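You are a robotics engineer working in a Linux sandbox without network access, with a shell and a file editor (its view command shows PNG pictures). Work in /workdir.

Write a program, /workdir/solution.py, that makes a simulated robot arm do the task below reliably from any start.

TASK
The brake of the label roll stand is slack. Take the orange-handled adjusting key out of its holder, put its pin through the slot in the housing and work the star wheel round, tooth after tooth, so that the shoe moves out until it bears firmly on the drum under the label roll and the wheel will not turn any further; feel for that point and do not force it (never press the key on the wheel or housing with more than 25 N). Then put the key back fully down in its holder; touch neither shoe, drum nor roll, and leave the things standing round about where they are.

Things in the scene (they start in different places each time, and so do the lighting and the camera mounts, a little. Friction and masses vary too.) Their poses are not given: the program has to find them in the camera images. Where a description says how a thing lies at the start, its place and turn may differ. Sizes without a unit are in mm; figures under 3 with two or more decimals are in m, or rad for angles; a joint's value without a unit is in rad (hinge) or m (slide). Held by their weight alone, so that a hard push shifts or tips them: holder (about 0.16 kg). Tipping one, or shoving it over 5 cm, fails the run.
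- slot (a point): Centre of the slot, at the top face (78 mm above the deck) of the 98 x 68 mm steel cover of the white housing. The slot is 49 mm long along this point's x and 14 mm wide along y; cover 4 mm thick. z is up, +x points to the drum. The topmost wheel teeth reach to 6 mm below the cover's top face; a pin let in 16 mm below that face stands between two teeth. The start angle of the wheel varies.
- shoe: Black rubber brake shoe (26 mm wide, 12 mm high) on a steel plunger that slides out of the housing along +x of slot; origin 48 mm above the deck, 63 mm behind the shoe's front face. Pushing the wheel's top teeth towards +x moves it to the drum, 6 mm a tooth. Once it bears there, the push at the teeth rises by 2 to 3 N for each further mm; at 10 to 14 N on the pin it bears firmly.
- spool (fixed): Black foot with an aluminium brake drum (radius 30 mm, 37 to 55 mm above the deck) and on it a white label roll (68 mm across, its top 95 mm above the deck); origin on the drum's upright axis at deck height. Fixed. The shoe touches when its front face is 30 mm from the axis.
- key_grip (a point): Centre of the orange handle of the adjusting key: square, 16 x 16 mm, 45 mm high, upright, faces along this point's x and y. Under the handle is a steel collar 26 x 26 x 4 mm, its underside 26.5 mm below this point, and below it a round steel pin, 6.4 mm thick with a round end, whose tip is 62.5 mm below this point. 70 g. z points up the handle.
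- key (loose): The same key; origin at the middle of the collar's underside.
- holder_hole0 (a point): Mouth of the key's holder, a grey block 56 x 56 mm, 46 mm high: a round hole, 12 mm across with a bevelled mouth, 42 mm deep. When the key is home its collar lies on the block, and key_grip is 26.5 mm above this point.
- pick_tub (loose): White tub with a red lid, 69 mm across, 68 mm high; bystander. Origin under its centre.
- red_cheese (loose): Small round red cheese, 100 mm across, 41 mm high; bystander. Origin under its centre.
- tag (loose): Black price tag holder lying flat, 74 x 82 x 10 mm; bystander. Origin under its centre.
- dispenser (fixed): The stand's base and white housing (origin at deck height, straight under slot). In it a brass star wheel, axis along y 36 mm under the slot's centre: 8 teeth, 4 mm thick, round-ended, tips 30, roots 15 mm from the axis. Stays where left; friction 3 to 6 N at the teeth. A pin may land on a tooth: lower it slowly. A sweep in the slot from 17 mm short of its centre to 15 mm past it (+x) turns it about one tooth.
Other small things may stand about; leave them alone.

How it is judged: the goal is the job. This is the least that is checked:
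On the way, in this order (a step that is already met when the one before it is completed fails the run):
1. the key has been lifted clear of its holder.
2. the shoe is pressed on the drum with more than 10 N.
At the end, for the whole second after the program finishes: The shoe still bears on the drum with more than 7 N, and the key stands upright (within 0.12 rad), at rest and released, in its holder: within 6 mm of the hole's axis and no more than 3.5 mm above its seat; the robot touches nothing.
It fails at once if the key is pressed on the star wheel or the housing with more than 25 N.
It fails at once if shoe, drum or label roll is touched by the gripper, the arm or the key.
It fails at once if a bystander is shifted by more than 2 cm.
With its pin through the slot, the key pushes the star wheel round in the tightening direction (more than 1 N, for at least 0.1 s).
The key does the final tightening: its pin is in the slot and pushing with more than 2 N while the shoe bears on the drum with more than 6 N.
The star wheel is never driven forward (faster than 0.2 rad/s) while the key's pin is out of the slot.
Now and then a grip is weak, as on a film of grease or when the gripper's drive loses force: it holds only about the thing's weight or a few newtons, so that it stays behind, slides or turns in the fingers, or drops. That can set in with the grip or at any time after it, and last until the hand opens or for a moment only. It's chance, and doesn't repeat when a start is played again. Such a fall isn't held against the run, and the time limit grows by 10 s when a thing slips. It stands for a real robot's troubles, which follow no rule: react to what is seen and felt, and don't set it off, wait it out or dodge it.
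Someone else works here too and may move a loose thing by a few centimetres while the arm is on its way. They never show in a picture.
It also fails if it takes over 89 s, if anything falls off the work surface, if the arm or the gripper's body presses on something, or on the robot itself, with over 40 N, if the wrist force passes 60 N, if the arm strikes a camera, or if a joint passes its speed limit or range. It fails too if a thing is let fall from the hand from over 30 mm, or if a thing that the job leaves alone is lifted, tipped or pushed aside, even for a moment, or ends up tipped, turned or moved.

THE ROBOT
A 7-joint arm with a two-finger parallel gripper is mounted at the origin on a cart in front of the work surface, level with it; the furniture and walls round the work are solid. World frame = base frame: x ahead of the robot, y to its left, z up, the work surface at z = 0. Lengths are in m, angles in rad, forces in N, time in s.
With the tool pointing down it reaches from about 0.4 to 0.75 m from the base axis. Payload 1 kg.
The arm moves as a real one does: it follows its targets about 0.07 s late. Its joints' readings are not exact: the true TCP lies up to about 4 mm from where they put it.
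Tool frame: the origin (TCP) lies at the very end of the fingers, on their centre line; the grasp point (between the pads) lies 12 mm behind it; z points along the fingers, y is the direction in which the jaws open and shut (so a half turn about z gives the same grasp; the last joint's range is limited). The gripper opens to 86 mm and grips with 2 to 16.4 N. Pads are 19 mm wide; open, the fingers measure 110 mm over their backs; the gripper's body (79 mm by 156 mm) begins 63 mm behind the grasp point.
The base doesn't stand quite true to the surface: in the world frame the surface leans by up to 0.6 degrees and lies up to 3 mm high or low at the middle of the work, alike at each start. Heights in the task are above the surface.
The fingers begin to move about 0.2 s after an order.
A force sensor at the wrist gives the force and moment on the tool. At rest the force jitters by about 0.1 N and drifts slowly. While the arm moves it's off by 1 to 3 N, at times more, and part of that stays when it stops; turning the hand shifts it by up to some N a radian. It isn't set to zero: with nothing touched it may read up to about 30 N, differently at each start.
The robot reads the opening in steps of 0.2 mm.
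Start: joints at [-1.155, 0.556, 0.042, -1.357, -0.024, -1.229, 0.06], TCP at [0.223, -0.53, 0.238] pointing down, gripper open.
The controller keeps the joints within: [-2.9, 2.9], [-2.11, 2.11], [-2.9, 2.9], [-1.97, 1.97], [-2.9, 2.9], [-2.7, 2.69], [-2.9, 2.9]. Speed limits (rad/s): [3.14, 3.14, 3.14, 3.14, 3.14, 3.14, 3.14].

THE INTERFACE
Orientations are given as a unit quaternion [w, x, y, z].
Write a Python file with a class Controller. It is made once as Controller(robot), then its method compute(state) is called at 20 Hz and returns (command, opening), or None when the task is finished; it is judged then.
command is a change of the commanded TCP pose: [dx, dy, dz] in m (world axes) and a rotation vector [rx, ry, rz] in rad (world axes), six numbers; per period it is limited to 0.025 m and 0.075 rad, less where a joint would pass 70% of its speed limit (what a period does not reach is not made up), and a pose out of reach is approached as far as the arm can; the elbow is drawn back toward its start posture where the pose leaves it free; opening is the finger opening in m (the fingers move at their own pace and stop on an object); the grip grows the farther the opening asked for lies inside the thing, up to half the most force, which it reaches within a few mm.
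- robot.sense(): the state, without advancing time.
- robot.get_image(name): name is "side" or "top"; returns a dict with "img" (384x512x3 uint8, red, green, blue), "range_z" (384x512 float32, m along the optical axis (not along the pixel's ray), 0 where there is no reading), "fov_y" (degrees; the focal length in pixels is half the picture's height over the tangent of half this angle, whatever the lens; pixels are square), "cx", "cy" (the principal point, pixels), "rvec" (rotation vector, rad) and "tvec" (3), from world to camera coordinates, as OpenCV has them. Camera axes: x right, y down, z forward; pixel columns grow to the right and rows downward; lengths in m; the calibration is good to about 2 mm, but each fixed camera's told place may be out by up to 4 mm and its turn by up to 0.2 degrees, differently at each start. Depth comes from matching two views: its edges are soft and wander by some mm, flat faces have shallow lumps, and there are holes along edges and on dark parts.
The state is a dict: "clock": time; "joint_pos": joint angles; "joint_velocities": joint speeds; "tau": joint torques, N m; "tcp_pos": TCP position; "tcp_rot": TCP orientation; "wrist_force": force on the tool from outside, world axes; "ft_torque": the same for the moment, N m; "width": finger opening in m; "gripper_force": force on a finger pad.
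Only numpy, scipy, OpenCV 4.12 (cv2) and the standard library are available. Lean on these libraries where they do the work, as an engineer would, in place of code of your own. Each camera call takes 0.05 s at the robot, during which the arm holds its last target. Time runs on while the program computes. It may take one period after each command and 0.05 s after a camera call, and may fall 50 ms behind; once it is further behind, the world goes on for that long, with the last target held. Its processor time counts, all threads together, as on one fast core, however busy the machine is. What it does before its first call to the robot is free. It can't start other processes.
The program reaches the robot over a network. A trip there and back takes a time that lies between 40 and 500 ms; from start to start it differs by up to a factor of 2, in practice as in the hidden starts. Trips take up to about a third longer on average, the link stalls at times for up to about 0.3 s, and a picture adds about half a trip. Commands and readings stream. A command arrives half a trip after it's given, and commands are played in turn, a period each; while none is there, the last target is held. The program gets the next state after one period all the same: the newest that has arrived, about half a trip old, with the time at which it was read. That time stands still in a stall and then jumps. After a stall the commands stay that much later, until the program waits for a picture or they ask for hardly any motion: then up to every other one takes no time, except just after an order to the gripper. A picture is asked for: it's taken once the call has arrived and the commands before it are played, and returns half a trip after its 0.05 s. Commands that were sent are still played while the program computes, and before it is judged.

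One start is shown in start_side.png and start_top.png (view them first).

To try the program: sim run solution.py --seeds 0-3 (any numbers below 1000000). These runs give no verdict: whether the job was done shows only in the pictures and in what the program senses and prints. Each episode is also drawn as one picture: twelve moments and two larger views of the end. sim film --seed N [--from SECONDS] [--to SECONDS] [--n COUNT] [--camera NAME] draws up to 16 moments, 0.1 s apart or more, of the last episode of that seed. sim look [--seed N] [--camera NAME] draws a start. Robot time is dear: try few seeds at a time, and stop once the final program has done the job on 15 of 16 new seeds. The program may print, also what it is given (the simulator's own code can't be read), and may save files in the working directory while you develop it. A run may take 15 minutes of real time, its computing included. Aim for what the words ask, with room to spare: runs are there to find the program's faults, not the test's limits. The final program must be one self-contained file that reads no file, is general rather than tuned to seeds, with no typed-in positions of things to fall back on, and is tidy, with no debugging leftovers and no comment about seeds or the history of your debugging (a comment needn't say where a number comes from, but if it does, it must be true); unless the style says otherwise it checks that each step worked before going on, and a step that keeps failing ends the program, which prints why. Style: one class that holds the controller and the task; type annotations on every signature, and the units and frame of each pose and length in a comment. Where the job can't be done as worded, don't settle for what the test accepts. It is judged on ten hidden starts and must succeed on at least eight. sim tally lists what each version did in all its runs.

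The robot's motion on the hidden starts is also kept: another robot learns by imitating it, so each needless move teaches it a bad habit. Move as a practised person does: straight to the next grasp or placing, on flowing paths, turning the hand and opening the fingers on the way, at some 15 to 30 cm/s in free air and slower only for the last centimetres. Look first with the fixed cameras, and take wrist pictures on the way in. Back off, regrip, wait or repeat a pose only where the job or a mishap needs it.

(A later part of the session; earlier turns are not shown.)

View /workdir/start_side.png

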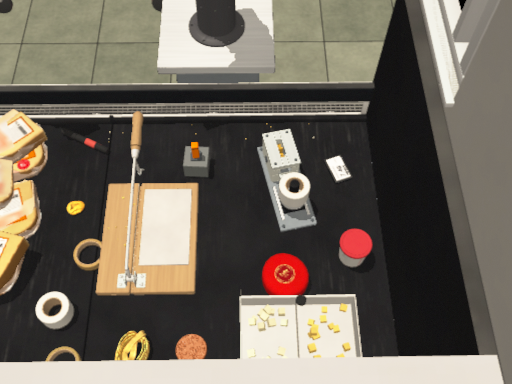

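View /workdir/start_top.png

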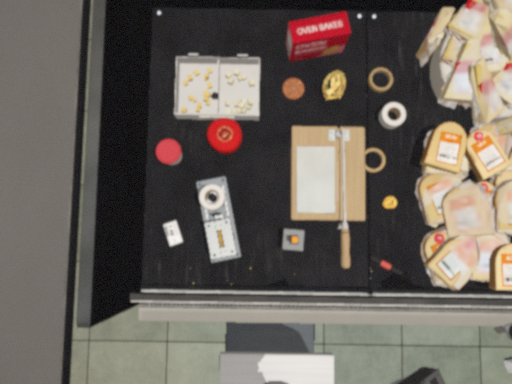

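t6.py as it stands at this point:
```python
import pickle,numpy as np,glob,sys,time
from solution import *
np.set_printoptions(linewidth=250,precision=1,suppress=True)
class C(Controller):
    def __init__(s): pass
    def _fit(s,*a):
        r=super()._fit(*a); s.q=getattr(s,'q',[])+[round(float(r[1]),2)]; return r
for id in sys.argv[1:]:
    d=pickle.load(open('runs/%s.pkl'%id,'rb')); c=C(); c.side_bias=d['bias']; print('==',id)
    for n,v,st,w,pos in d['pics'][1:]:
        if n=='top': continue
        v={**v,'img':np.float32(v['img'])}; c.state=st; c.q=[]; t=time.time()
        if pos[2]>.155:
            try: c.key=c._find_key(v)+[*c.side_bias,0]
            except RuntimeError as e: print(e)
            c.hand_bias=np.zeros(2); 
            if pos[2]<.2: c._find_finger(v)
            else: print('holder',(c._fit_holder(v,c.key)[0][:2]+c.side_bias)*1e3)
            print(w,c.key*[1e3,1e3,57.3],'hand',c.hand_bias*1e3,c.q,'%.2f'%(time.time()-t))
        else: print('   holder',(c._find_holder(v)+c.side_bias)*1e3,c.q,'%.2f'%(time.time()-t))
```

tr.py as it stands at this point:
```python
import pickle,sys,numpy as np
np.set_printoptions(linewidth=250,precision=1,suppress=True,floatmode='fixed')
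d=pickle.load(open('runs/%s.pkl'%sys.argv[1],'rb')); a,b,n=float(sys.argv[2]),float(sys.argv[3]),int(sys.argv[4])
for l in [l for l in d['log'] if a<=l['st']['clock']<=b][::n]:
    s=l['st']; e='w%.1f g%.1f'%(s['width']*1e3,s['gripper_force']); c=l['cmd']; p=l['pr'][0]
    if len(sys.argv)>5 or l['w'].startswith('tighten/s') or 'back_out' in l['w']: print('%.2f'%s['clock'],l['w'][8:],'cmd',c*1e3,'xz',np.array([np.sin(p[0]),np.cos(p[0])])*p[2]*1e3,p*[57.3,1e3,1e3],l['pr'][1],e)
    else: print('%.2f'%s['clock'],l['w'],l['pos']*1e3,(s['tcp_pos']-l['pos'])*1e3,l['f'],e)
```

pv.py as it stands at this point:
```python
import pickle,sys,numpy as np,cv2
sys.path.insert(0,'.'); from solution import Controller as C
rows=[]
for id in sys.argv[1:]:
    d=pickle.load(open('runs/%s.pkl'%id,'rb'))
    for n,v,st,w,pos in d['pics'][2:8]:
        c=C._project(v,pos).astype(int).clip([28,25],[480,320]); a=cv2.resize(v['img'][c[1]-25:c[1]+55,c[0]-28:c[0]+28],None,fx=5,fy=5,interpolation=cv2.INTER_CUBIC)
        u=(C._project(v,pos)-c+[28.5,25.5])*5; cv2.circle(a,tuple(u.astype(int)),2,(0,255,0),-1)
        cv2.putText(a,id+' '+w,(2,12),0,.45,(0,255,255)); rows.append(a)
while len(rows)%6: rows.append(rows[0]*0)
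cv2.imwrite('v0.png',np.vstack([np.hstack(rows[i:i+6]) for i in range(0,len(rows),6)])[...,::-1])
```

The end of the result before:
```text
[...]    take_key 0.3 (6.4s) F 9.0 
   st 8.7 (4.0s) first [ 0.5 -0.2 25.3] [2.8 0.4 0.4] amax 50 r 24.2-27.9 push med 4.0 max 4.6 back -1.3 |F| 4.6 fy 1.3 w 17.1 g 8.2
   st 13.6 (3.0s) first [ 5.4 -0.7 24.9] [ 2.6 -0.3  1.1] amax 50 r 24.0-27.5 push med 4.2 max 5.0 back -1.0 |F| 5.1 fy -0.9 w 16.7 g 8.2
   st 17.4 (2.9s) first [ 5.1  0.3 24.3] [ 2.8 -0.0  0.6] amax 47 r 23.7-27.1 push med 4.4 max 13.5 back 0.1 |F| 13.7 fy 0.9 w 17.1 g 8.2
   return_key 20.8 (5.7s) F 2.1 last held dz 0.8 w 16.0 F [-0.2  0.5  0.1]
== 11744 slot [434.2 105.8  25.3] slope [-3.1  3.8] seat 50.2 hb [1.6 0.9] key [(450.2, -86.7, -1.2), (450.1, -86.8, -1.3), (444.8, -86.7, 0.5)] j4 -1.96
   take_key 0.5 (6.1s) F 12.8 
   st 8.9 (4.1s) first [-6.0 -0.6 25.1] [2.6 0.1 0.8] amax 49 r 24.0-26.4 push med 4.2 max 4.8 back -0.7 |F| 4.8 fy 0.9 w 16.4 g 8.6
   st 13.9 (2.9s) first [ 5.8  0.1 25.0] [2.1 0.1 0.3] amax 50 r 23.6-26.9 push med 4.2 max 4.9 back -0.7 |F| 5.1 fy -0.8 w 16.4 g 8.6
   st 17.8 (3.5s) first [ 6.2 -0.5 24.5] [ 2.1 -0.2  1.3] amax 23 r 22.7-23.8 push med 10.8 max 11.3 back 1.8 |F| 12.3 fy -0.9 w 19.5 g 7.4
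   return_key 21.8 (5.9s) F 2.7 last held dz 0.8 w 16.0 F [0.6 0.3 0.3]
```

```bash
cd /workdir; python t6.py 2295;  python tr.py 7629 4.3 7.2 2; echo; python tr.py 7629 19 21.2 2 x; echo; python tr.py 11744 19.2 22.5 2 x; echo;  python tr.py 2295 25.8 28 2 x; python pv.py 2295 11744
```

View /workdir/v0.png

```text
== 2295
holder [465.7 -39.7]
 [466.4 -39.8  10.8] hand [0. 0.] [0.96] 0.04
 [466.4 -39.8  10.7] hand [7.7 3.8] [0.96, 0.94] 0.02
 [474.9 -38.    9.5] hand [8.7 4.7] [0.96, 0.96] 0.02
   holder [470.1 -37.9] [] 0.05
 [469.4 -38.   10. ] hand [9.5 4.5] [0.96, 0.96] 0.02
4.33 take_key/seat_fingers/feel [ 450.9 -104.9   65.0] [1.9 3.2 4.4] [-0.1  0.2 -0.8] w44.0 g0.0
4.42 take_key/seat_fingers/feel [ 450.9 -104.9   62.5] [2.5 1.3 6.8] [ 0.3 -0.8  0.3] w44.0 g0.0
4.53 take_key/seat_fingers/feel [ 450.9 -104.9   60.0] [1.2 0.9 6.5] [ 0.6  0.1 -0.4] w35.3 g0.0
4.62 take_key/seat_fingers/feel [ 450.9 -104.9   58.0] [1.0 0.5 5.8] [ 0.5 -0.3 -0.1] w21.2 g0.0
4.73 take_key/seat_fingers/feel [ 450.9 -104.9   57.6] [0.9 0.2 3.5] [0.2 0.1 0.4] w18.4 g0.1
4.82 take_key/seat_fingers/feel [ 450.9 -104.9   56.7] [0.8 0.1 2.4] [0.3 0.3 0.2] w18.0 g0.1
4.91 take_key/seat_fingers/feel [ 450.9 -104.9   55.8] [0.3 0.0 2.4] [-0.1  0.0  0.3] w18.0 g0.1
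5.03 take_key/seat_fingers/feel [ 450.9 -104.9   54.9] [ 0.2 -0.4  2.5] [-0.1 -0.2  0.3] w18.0 g0.1
5.13 take_key/seat_fingers/feel [ 450.9 -104.9   54.0] [ 0.2 -0.5  2.5] [0.3 0.2 0.5] w18.0 g0.0
5.22 take_key/seat_fingers/feel [ 450.9 -104.9   53.1] [ 0.2 -0.7  2.6] [0.0 0.4 0.4] w18.0 g0.0
5.33 take_key/seat_fingers/feel [ 450.9 -104.9   52.2] [ 0.1 -0.8  2.5] [-0.3  0.2  0.5] w18.0 g0.0
5.42 take_key/seat_fingers/feel [ 450.9 -104.9   51.3] [ 0.1 -0.9  2.6] [ 0.0 -0.0  0.2] w18.0 g0.0
5.52 take_key/seat_fingers/feel [ 450.9 -104.9   50.4] [ 0.0 -1.1  2.6] [-0.1 -0.1  0.5] w18.0 g0.0
5.62 take_key/seat_fingers/feel [ 450.9 -104.9   49.5] [ 0.1 -0.6  2.6] [-0.5  0.1  0.2] w18.0 g0.0
5.73 take_key/seat_fingers/feel [ 450.9 -104.9   48.6] [ 0.2 -0.2  2.5] [-0.4  0.2  0.3] w18.0 g0.0
5.81 take_key/seat_fingers/feel [ 450.9 -104.9   47.7] [ 0.2 -0.1  2.7] [-0.5 -0.3  0.7] w18.0 g0.4
5.92 take_key/seat_fingers/wait [ 450.9 -104.9   49.2] [ 0.3 -0.1  0.9] [-1.6  0.4  6.3] w18.0 g3.1
6.02 take_key/seat_fingers/wait [ 450.9 -104.9   49.2] [ 0.3 -0.1  0.8] [-2.4  1.3 11.2] w18.0 g5.6
6.12 take_key/seat_fingers/wait [ 450.9 -104.9   49.2] [ 0.3 -0.1  0.8] [-2.3  1.3 11.1] w18.0 g5.5
6.23 take_key/seat_fingers/glide [ 450.9 -104.9   49.6] [ 0.6 -0.2  0.6] [-1.7  1.6 10.7] w16.7 g8.3
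6.31 take_key/seat_fingers/glide [ 450.9 -104.9   50.5] [ 0.6 -0.2 -0.3] [-1.4  1.2 11.0] w16.6 g10.3
6.43 take_key/seat_fingers/glide [ 450.9 -104.9   51.4] [ 0.7 -0.2 -1.2] [-1.3  1.4 10.6] w16.6 g10.2
6.53 take_key/seat_fingers/glide [ 450.9 -104.9   52.3] [ 0.7 -0.2 -2.1] [-0.6  0.7  9.4] w16.6 g10.0
6.63 take_key/seat_fingers/glide [ 450.9 -104.9   53.2] [ 0.6 -0.2 -3.0] [0.3 0.7 7.9] w16.6 g9.7
6.73 tighten/glide [ 450.9 -104.9   57.5] [ 0.6 -0.2 -7.2] [0.9 0.3 6.8] w16.6 g9.5
6.83 tighten/glide [ 451.0 -104.9   64.8] [  0.1  -0.2 -14.6] [1.5 0.2 5.3] w16.6 g9.2
6.92 tighten/glide [ 451.1 -105.0   76.4] [ -4.3   0.9 -25.5] [-1.0  0.4 -1.7] w16.6 g8.9
7.03 tighten/glide [ 451.1 -105.0   88.3] [ -5.2   1.5 -30.4] [-0.1  0.0 -2.0] w16.6 g8.9
7.12 tighten/glide [ 451.3 -104.4  102.8] [ -3.4   0.7 -34.2] [-1.0  1.2 -0.6] w16.6 g9.0

19.02 stroke cmd [ 7.0 -0.0 24.0] xz [ 1.1 24.9] [ 2.6 -2.0 24.9] [ 0.3 -0.4  0.2] w16.6 g9.2
19.13 stroke cmd [ 8.5  0.0 23.6] xz [ 1.3 24.2] [ 3.1 -1.6 24.2] [ 3.3 -0.6  1.0] w16.6 g9.6
19.23 stroke cmd [10.1  0.0 23.1] xz [ 1.8 23.5] [ 4.3 -1.4 23.6] [ 4.3 -0.6  1.5] w16.6 g9.7
19.32 stroke cmd [11.6 -0.0 22.6] xz [ 3.8 23.1] [ 9.2 -1.4 23.4] [ 4.3 -0.9 -0.1] w16.6 g9.6
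19.42 stroke cmd [13.1 -0.0 22.1] xz [ 5.7 22.9] [14.1 -1.4 23.6] [ 4.4 -0.4 -0.4] w16.6 g9.4
19.52 stroke cmd [14.6  0.0 21.4] xz [ 8.5 23.0] [20.4 -1.4 24.5] [ 4.3 -0.0 -0.3] w16.6 g9.5
19.63 stroke cmd [15.9 -0.0 20.6] xz [11.7 23.0] [26.9 -1.4 25.8] [ 5.0 -0.5  0.0] w16.6 g9.7
19.73 stroke cmd [16.8  0.0 19.7] xz [12.5 22.6] [29.0 -1.5 25.9] [ 7.2 -0.2  0.9] w16.6 g10.0
19.82 stroke cmd [17.2  0.0 19.3] xz [13.4 22.1] [31.3 -1.6 25.8] [ 9.6 -0.7  2.3] w16.6 g10.5
19.93 back_out cmd [16.9 -0.3 19.7] xz [14.1 21.5] [33.3 -1.8 25.7] [11.9 -0.2  3.4] w16.6 g10.9
20.02 back_out cmd [15.5 -1.1 23.9] xz [14.5 21.3] [34.2 -1.9 25.7] [12.6  0.1  3.8] w16.6 g11.0
20.12 back_out cmd [14.8 -1.5 29.2] xz [14.5 21.2] [34.5 -1.9 25.7] [12.8  0.1  3.9] w16.6 g11.0
20.23 back_out cmd [14.4 -1.7 34.5] xz [14.3 21.2] [33.9 -1.5 25.6] [ 8.0 -0.7  2.2] w16.6 g9.9
20.32 back_out cmd [14.1 -1.8 39.2] xz [14.4 23.7] [31.2  0.0 27.7] [ 1.5 -0.5 -1.3] w16.4 g8.9
20.43 ey/glide cmd [14.1 -1.8 45.8] xz [17.9 31.4] [29.6  0.4 36.2] [-1.7  0.1  0.2] w16.4 g8.8
20.52 ey/glide cmd [13.9 -2.0 54.8] xz [16.4 37.1] [23.9 -0.1 40.6] [ 0.5 -0.4  0.4] w16.4 g8.8
20.62 ey/glide cmd [10.6 -4.8 60.7] xz [15.6 43.0] [19.9  1.7 45.8] [ 0.7 -0.3 -0.9] w16.4 g8.8
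20.73 ey/glide cmd [  2.7 -11.6  64.6] xz [14.6 53.3] [15.3 -0.9 55.3] [ 0.3 -0.3  0.2] w16.4 g8.8
20.83 ey/glide cmd [ -9.7 -22.2  66.9] xz [13.8 61.5] [12.6 -2.1 63.1] [-0.1 -0.1  0.5] w16.4 g8.8
20.93 ey/glide cmd [-26.0 -36.0  67.8] xz [ 9.5 66.3] [ 8.2 -7.1 66.9] [-0.4  0.3  0.1] w16.4 g8.8
21.02 ey/glide cmd [-46.1 -52.9  67.8] xz [-2.6 69.6] [ -2.1 -19.7  69.7] [-0.5  0.1  0.5] w16.4 g8.8
21.11 ey/glide cmd [-67.3 -70.5  67.6] xz [-17.6  69.4] [-14.2 -30.1  71.6] [-0.4  0.7 -0.1] w16.4 g8.8

19.20 stroke cmd [ 3.1 -0.0 25.0] xz [-5.2 26.1] [-11.2  -0.7  26.6] [0.1 0.4 0.2] w16.4 g8.8
19.30 stroke cmd [ 4.7 -0.0 24.7] xz [-3.6 25.3] [-8.1 -1.2 25.5] [-0.1 -0.3 -0.0] w16.4 g8.8
19.39 stroke cmd [ 6.2 -0.0 24.2] xz [-0.1 25.2] [-0.3 -0.7 25.2] [-0.2  0.0 -0.0] w16.4 g8.8
19.50 stroke cmd [ 7.8  0.0 23.8] xz [ 2.6 25.0] [ 6.0 -0.6 25.1] [ 0.4 -0.4  0.2] w16.4 g9.0
19.59 stroke cmd [ 9.3 -0.0 23.2] xz [ 2.7 24.4] [ 6.2 -0.5 24.5] [ 2.1 -0.2  1.3] w16.4 g9.2
19.70 stroke cmd [10.8  0.0 22.7] xz [ 2.8 23.7] [ 6.9 -0.2 23.8] [4.0 0.0 1.7] w16.4 g9.4
19.80 stroke cmd [12.3 -0.0 22.1] xz [ 4.7 23.1] [11.5 -0.1 23.6] [ 3.9 -0.2  1.0] w16.4 g9.4
19.89 stroke cmd [13.8 -0.0 21.5] xz [ 6.6 22.7] [16.2 -0.1 23.6] [ 4.7 -0.3 -0.7] w16.4 g9.3
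19.99 stroke cmd [15.1  0.0 21.0] xz [ 8.0 22.4] [19.6 -0.1 23.8] [ 7.0 -0.8  1.1] w16.4 g9.4
20.10 stroke cmd [15.8  0.0 20.7] xz [ 8.9 22.1] [22.1 -0.4 23.8] [ 9.4 -0.2  2.9] w16.4 g9.5
20.20 stroke cmd [16.2 -0.0 20.7] xz [ 9.3 21.7] [23.3 -0.5 23.6] [10.9  0.0  4.3] w16.6 g9.7
20.30 stroke cmd [16.6 -0.0 20.8] xz [ 9.1 21.3] [23.2 -0.4 23.1] [10.9 -0.0  4.2] w17.1 g9.2
20.40 stroke cmd [17.1  0.0 20.9] xz [ 8.9 21.0] [22.9 -0.4 22.8] [10.9 -0.3  4.0] w17.3 g9.2
20.50 stroke cmd [17.6  0.0 21.0] xz [ 8.8 21.0] [22.7 -0.3 22.8] [10.4 -0.3  3.7] w17.5 g9.1
20.59 stroke cmd [18.1 -0.0 21.2] xz [ 8.7 21.0] [22.4 -0.3 22.8] [10.5 -0.4  3.9] w17.7 g9.1
20.70 stroke cmd [18.6 -0.0 21.3] xz [ 8.8 21.2] [22.5 -0.2 22.9] [10.6 -0.7  3.6] w17.8 g9.1
20.80 stroke cmd [19.1 -0.0 21.4] xz [ 8.8 21.3] [22.5 -0.2 23.0] [11.1 -0.4  3.7] w18.0 g9.1
20.88 stroke cmd [19.4  0.0 21.3] xz [ 8.8 21.4] [22.5 -0.2 23.1] [11.2 -0.9  3.9] w18.2 g9.1
20.99 stroke cmd [19.7 -0.0 21.2] xz [ 8.6 21.5] [21.8 -0.1 23.1] [11.1 -0.6  4.1] w18.6 g9.1
21.08 stroke cmd [19.9  0.0 21.0] xz [ 8.6 21.5] [21.7 -0.1 23.2] [10.8 -0.5  4.1] w18.8 g9.3
21.20 stroke cmd [20.2 -0.0 20.8] xz [ 8.4 21.5] [21.4 -0.0 23.0] [11.3 -0.9  4.8] w19.0 g9.6
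21.30 back_out cmd [17.9 -0.0 21.3] xz [ 8.3 21.3] [21.4  0.1 22.9] [10.9 -0.6  4.9] w19.1 g9.6
21.40 back_out cmd [13.6 -0.0 23.7] xz [ 8.1 21.1] [21.1  0.1 22.6] [10.6 -0.4  4.9] w19.3 g9.6
21.48 back_out cmd [10.6 -0.0 27.6] xz [ 7.7 20.9] [20.3  0.2 22.3] [10.2 -0.4  4.1] w19.5 g9.2
21.59 back_out cmd [ 9.0 -0.0 32.4] xz [ 7.9 20.8] [20.7  0.3 22.2] [ 9.4 -0.6  4.3] w19.3 g8.5
21.70 back_out cmd [ 8.3 -0.0 37.3] xz [ 9.6 22.4] [23.1  1.0 24.3] [ 2.8 -0.6 -1.9] w18.4 g7.7
21.79 ey/glide cmd [ 8.2 -0.0 41.8] xz [12.5 27.9] [24.2  0.4 30.6] [ 0.6 -0.1  0.5] w17.5 g7.7
21.90 ey/glide cmd [ 8.2 -0.0 49.8] xz [14.5 34.9] [22.6  0.4 37.8] [-0.5  0.6  0.8] w16.0 g8.1
21.99 ey/glide cmd [ 7.8 -1.0 57.5] xz [11.2 39.2] [16.0  0.4 40.8] [ 0.4 -0.1  0.1] w16.0 g8.1
22.10 ey/glide cmd [ 5.4 -6.9 62.1] xz [ 6.6 44.1] [ 8.6  1.0 44.6] [-0.4 -0.0 -0.7] w16.0 g8.1
22.20 ey/glide cmd [  0.9 -18.0  65.3] xz [ 6.7 53.3] [ 7.1  0.6 53.7] [-0.6 -0.2  0.4] w16.0 g8.1
22.29 ey/glide cmd [ -5.7 -33.7  67.2] xz [ 8.0 60.4] [ 7.6 -1.4 60.9] [-0.7  0.7  0.7] w16.0 g8.1
22.40 ey/glide cmd [-14.2 -53.9  67.9] xz [ 4.1 64.2] [ 3.6 -8.1 64.3] [-0.3  1.8  0.8] w16.0 g8.1
22.48 ey/glide cmd [-24.5 -78.2  67.9] xz [-0.1 66.5] [ -0.1 -19.3  66.5] [0.4 1.0 0.2] w16.0 g8.1

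25.84 stroke cmd [12.3  0.0 22.2] xz [ 4.6 22.9] [11.4 -0.4 23.4] [ 4.5 -0.0 -0.1] w16.0 g14.7
25.94 stroke cmd [13.8 -0.0 21.6] xz [ 6.7 22.6] [16.6 -0.3 23.5] [ 4.5 -0.5 -0.8] w16.0 g14.7
26.04 stroke cmd [15.3 -0.0 20.9] xz [ 9.2 22.4] [22.3  0.0 24.2] [ 4.6  0.0 -1.0] w16.0 g14.7
26.13 stroke cmd [16.6 -0.0 20.0] xz [11.8 22.5] [27.6  0.4 25.4] [ 4.2  0.0 -1.1] w16.0 g14.7
26.24 stroke cmd [17.8  0.0 18.9] xz [14.5 22.4] [32.9  0.5 26.7] [ 4.1  0.0 -1.2] w16.0 g14.7
26.34 stroke cmd [18.3  0.0 18.0] xz [16.6 22.0] [37.0  0.5 27.5] [ 3.8  0.0 -1.2] w16.0 g14.7
26.37 stroke cmd [18.4 -0.0 17.2] xz [17.0 21.8] [38.0  0.5 27.6] [ 3.7  0.2 -1.3] w16.0 g14.7
26.54 stroke cmd [18.5 -0.0 16.9] xz [19.2 20.2] [43.6  0.4 27.8] [ 4.7 -0.1 -0.4] w16.0 g14.8
26.64 stroke cmd [18.6  0.0 16.0] xz [19.6 19.6] [44.9  0.4 27.7] [ 6.1 -0.0  0.7] w16.0 g14.9
26.74 stroke cmd [18.9 -0.0 14.8] xz [19.7 19.3] [45.6  0.3 27.6] [ 7.3 -0.1  1.4] w16.0 g15.0
26.84 stroke cmd [18.9 -0.0 13.9] xz [19.7 18.8] [46.4  0.2 27.2] [ 8.7 -0.1  1.6] w16.0 g15.1
26.94 stroke cmd [19.0  0.0 13.4] xz [20.0 18.3] [47.6  0.1 27.1] [10.4  0.3  1.8] w16.0 g15.3
27.02 back_out cmd [19.5  0.0 16.0] xz [20.4 17.8] [49.0  0.1 27.1] [12.1  0.4  2.4] w16.0 g15.5
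27.14 back_out cmd [19.6  0.1 21.3] xz [20.8 17.1] [50.5  0.0 26.9] [14.3  0.6  2.8] w16.0 g15.8
27.24 back_out cmd [19.1  0.1 26.7] xz [21.0 16.9] [51.1 -0.0 26.9] [15.1  0.6  3.0] w16.0 g15.8
27.33 back_out cmd [18.3  0.1 31.9] xz [20.9 16.9] [51.0  0.0 26.9] [13.0  0.3  1.9] w16.0 g15.5
27.44 back_out cmd [17.4  0.1 37.2] xz [20.3 17.8] [48.7  0.1 27.0] [ 3.8 -0.2 -0.9] w16.0 g14.7
27.54 ey/glide cmd [17.0  0.1 42.1] xz [21.1 22.4] [43.3  0.6 30.8] [-0.7  0.3 -0.2] w16.0 g14.3
27.62 ey/glide cmd [17.0  0.1 50.3] xz [20.4 28.2] [35.9  0.9 34.8] [-0.3 -0.2 -0.4] w16.0 g14.3
27.73 ey/glide cmd [16.6 -1.3 57.7] xz [18.7 35.2] [28.0  0.5 39.9] [-0.2  1.1 -0.2] w16.0 g14.3
27.84 ey/glide cmd [14.5 -7.7 62.2] xz [17.5 41.3] [23.0  0.2 44.9] [ 0.8  0.1 -1.3] w16.0 g14.3
27.94 ey/glide cmd [ 10.7 -19.8  65.3] xz [17.0 49.1] [19.1  0.3 51.9] [-0.0  0.9 -1.0] w16.0 g14.3
```

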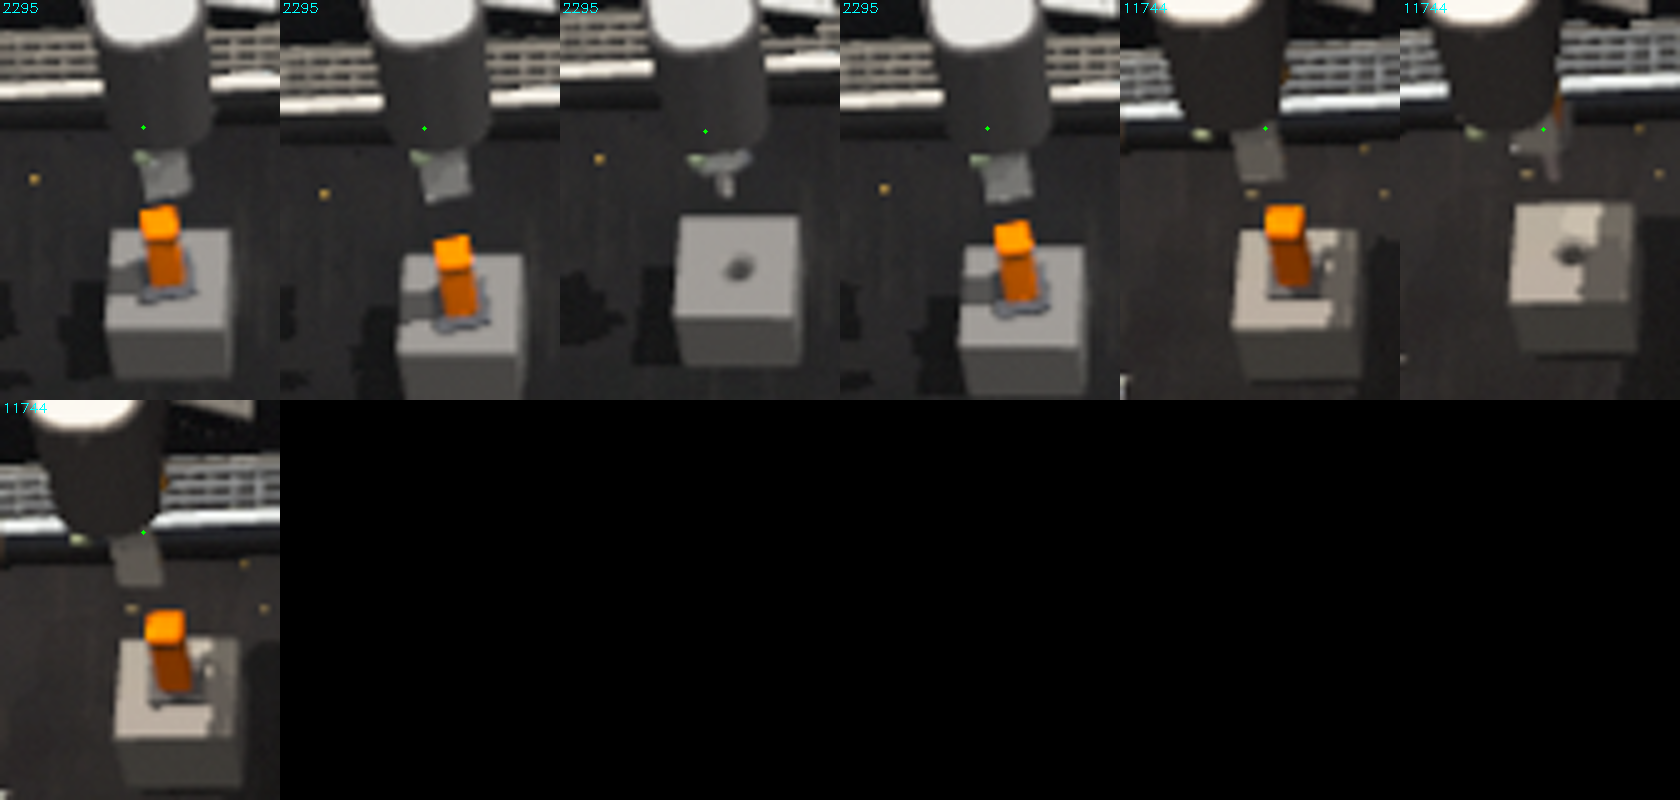

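```bash
cd /workdir; python tr.py 2295 3.5 8.2 2; python tr.py 11744 4.3 7.3 3
```

```text
3.63 take_key/seat_fingers/glide [466.3 -39.8 165.0] [1.0 1.8 1.4] [-0.2  0.3 -0.1] w44.0 g0.0
3.72 take_key/seat_fingers/glide [465.5 -40.2 160.5] [1.8 1.4 6.0] [-0.4 -0.4 -0.0] w44.0 g0.0
3.83 take_key/seat_fingers/glide [464.1 -40.9 150.7] [ 2.9  1.2 15.7] [-0.7  0.1  0.4] w44.0 g0.0
3.91 take_key/seat_fingers/glide [462.3 -41.8 136.5] [ 5.0  1.8 28.5] [-1.0  0.5  0.5] w44.0 g0.0
4.03 take_key/seat_fingers/glide [460.9 -42.5 121.6] [ 7.6  1.9 35.2] [ 0.8 -0.2 -0.3] w44.0 g0.0
4.12 take_key/seat_fingers/glide [459.8 -43.1 106.7] [ 6.0  1.7 37.9] [-1.2 -0.2  0.3] w44.0 g0.0
4.22 take_key/seat_fingers/glide [459.1 -43.4  91.8] [ 4.5  1.2 37.4] [-0.4  0.4 -0.2] w44.0 g0.0
4.31 take_key/seat_fingers/glide [458.8 -43.6  79.4] [ 3.9  0.9 37.3] [-0.1  0.0 -0.2] w44.0 g0.0
4.42 take_key/seat_fingers/glide [458.7 -43.6  71.9] [ 3.1  0.4 28.5] [-1.4 -0.3 -0.3] w44.0 g0.0
4.53 take_key/seat_fingers/feel [458.7 -43.6  70.0] [ 2.2  0.3 13.6] [-1.4  0.1  0.0] w44.0 g0.0
4.63 take_key/seat_fingers/feel [458.7 -43.6  67.5] [1.5 0.3 6.4] [-0.4  0.0 -0.2] w44.0 g0.0
4.73 take_key/seat_fingers/feel [458.7 -43.6  65.0] [0.8 0.3 4.8] [ 0.2  0.1 -0.4] w44.0 g0.0
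4.73 take_key/seat_fingers/feel [458.7 -43.6  62.5] [0.8 0.3 7.3] [ 0.2  0.1 -0.4] w44.0 g0.0
4.93 take_key/seat_fingers/feel [458.7 -43.6  60.0] [0.8 0.3 7.0] [-0.8  0.0 -0.7] w36.6 g0.0
5.03 take_key/seat_fingers/feel [458.7 -43.6  58.0] [0.9 0.0 8.6] [-0.8  0.2 -0.3] w21.9 g0.0
5.12 take_key/seat_fingers/feel [458.7 -43.6  58.0] [1.0 0.2 6.2] [-0.4 -0.5 -0.2] w18.6 g0.0
5.23 take_key/seat_fingers/feel [458.7 -43.6  57.6] [0.4 0.1 3.6] [-0.6  0.0  0.1] w18.0 g0.0
5.32 take_key/seat_fingers/feel [458.7 -43.6  56.7] [0.4 0.2 2.4] [-0.4  0.2 -0.3] w18.0 g0.0
5.43 take_key/seat_fingers/feel [458.7 -43.6  55.8] [-0.0  0.2  2.4] [-0.9  0.3  0.5] w18.0 g0.0
5.53 take_key/seat_fingers/feel [458.7 -43.6  54.9] [-0.0  0.2  3.3] [-1.1  0.2  0.3] w18.0 g0.0
5.62 take_key/seat_fingers/feel [458.7 -43.6  54.0] [0.2 0.1 3.6] [-0.6 -0.0  0.4] w18.0 g0.0
5.72 take_key/seat_fingers/feel [458.7 -43.6  53.1] [-0.0  0.2  3.5] [-0.5 -0.2  0.5] w18.0 g0.0
5.83 take_key/seat_fingers/feel [458.7 -43.6  52.2] [-0.1  0.2  3.3] [-0.6 -0.1  0.6] w18.0 g0.0
5.92 take_key/seat_fingers/feel [458.7 -43.6  51.3] [0.0 0.2 3.4] [-1.1 -0.2  0.6] w18.0 g0.0
6.03 take_key/seat_fingers/feel [458.7 -43.6  50.4] [-0.0  0.2  3.4] [-0.5  0.2  0.5] w18.0 g0.0
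6.12 take_key/seat_fingers/feel [458.7 -43.6  49.5] [0.0 0.2 3.4] [-0.5  0.1  0.3] w18.0 g0.0
6.23 take_key/seat_fingers/feel [458.7 -43.6  48.6] [0.1 0.2 3.3] [-0.3 -0.0  0.2] w18.0 g0.0
6.33 take_key/seat_fingers/feel [458.7 -43.6  47.7] [0.1 0.2 3.3] [-0.1 -0.2 -0.0] w18.0 g0.0
6.42 take_key/seat_fingers/wait [458.7 -43.6  49.7] [0.2 0.1 1.0] [-0.9  0.2  4.1] w18.0 g2.1
6.53 take_key/seat_fingers/wait [458.7 -43.6  49.7] [0.2 0.1 0.8] [-2.0  0.9 10.1] w18.0 g5.0
6.63 take_key/seat_fingers/wait [458.7 -43.6  49.7] [0.2 0.1 0.8] [-3.2  1.5 14.7] w18.0 g7.4
6.73 take_key/seat_fingers/glide [458.7 -43.6  50.0] [0.2 0.1 0.4] [-2.7  1.2 13.6] w18.0 g6.8
6.83 take_key/seat_fingers/glide [458.7 -43.6  50.9] [ 0.4  0.0 -0.4] [-1.6  1.4 12.3] w16.7 g9.0
6.93 take_key/seat_fingers/glide [458.7 -43.6  51.8] [ 0.5  0.1 -1.3] [-1.5  1.3 12.7] w16.7 g9.6
7.03 take_key/seat_fingers/glide [458.7 -43.6  52.7] [ 0.7 -0.2 -2.1] [-1.1  0.7 11.3] w16.0 g8.7
7.11 take_key/seat_fingers/glide [458.7 -43.6  53.7] [ 0.8 -0.8 -3.0] [-0.1  0.2 10.1] w16.2 g5.2
7.23 take_key/wait [458.7 -43.6  53.7] [-0.8 -0.8 -3.2] [-1.1 -0.2  7.0] w19.9 g3.3
7.33 take_key/wait [458.7 -43.6  53.7] [-0.7 -0.6 -3.2] [-0.7 -0.0  5.6] w19.5 g2.7
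7.43 take_key/wait [458.7 -43.6  53.7] [-1.4 -0.6 -3.1] [-0.4 -0.1  5.1] w20.6 g2.4
7.53 take_key/wait [458.7 -43.6  53.7] [-1.6 -0.5 -3.1] [-0.4 -0.1  4.6] w21.0 g2.2
7.62 take_key/glide [458.7 -43.6  56.1] [-1.8 -0.4 -5.5] [-0.6 -0.5  4.3] w21.5 g2.0
7.73 take_key/glide [458.7 -43.6  63.4] [ -3.8  -0.9 -12.8] [-2.6 -0.4  6.8] w37.5 g3.8
7.83 take_key/glide [458.7 -43.6  73.2] [ -3.3  -0.8 -22.6] [-2.2 -0.5  5.1] w43.1 g2.7
7.92 take_key/glide [458.7 -43.6  83.1] [ -3.8  -0.8 -32.4] [-1.2 -0.9  2.3] w43.8 g1.4
8.03 take_key/glide [458.7 -43.6  93.0] [ -4.7   0.5 -37.6] [-1.1  0.2 -0.4] w44.0 g0.0
8.13 take_key/glide [458.7 -43.6 102.8] [ -1.5   0.5 -34.3] [-0.4  0.1  0.6] w44.0 g0.0
4.35 take_key/seat_fingers/glide [448.4 -87.7  75.0] [ 3.7  1.5 37.5] [0.3 0.7 0.8] w44.0 g0.0
4.50 take_key/seat_fingers/feel [448.4 -87.7  70.0] [ 3.5  1.5 20.0] [-0.4  0.6 -0.3] w44.0 g0.0
4.63 take_key/seat_fingers/feel [448.4 -87.7  67.5] [2.5 1.5 7.3] [ 0.5  0.5 -0.9] w44.0 g0.0
4.80 take_key/seat_fingers/feel [448.4 -87.7  63.8] [1.1 0.6 6.2] [-0.6  0.2 -0.7] w44.0 g0.0
4.95 take_key/seat_fingers/feel [448.4 -87.7  60.0] [1.5 0.3 8.3] [-0.8  0.7 -0.1] w36.6 g0.0
5.09 take_key/seat_fingers/feel [448.4 -87.7  58.0] [0.8 0.2 6.3] [0.3 0.3 0.1] w19.5 g0.0
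5.22 take_key/seat_fingers/feel [448.4 -87.7  57.2] [0.6 0.2 3.6] [ 0.1 -0.3  0.4] w18.0 g0.0
5.39 take_key/seat_fingers/feel [448.4 -87.7  55.8] [0.3 0.2 2.4] [ 0.7 -0.1 -0.4] w18.0 g0.1
5.55 take_key/seat_fingers/feel [448.4 -87.7  54.5] [0.5 0.1 3.3] [ 0.9 -0.6 -0.5] w18.0 g0.0
5.69 take_key/seat_fingers/feel [448.4 -87.7  53.1] [0.7 0.1 3.2] [ 0.5 -0.7 -0.2] w18.0 g0.0
5.84 take_key/seat_fingers/feel [448.4 -87.7  51.8] [0.2 0.2 3.0] [ 0.2 -0.6  0.4] w18.0 g0.1
5.99 take_key/seat_fingers/feel [448.4 -87.7  50.4] [0.3 0.2 3.1] [ 0.4 -0.3  0.3] w18.0 g0.0
6.15 take_key/seat_fingers/feel [448.4 -87.7  49.1] [0.2 0.1 3.0] [ 0.3 -0.3  0.1] w18.0 g0.0
6.29 take_key/seat_fingers/feel [448.4 -87.7  47.7] [0.3 0.1 3.1] [ 0.1 -0.4 -0.4] w18.0 g0.0
6.45 take_key/seat_fingers/wait [448.4 -87.7  49.4] [0.3 0.1 0.9] [-1.0  0.8  7.6] w18.0 g3.9
6.60 take_key/seat_fingers/wait [448.4 -87.7  49.4] [0.3 0.1 0.8] [-1.7  1.7 12.0] w18.0 g6.1
6.72 take_key/seat_fingers/glide [448.4 -87.7  50.2] [0.3 0.1 0.0] [-1.6  1.3 11.4] w18.0 g5.7
6.89 take_key/seat_fingers/glide [448.4 -87.7  51.6] [ 0.5  0.1 -1.3] [-0.9  1.4 11.6] w16.9 g8.5
7.04 take_key/seat_fingers/glide [448.4 -87.7  52.9] [ 0.5  0.1 -2.6] [-0.1  1.2 10.0] w16.9 g8.1
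7.20 tighten/glide [448.4 -87.7  57.3] [ 0.6  0.1 -6.9] [1.2 0.6 7.9] w16.6 g8.6
```

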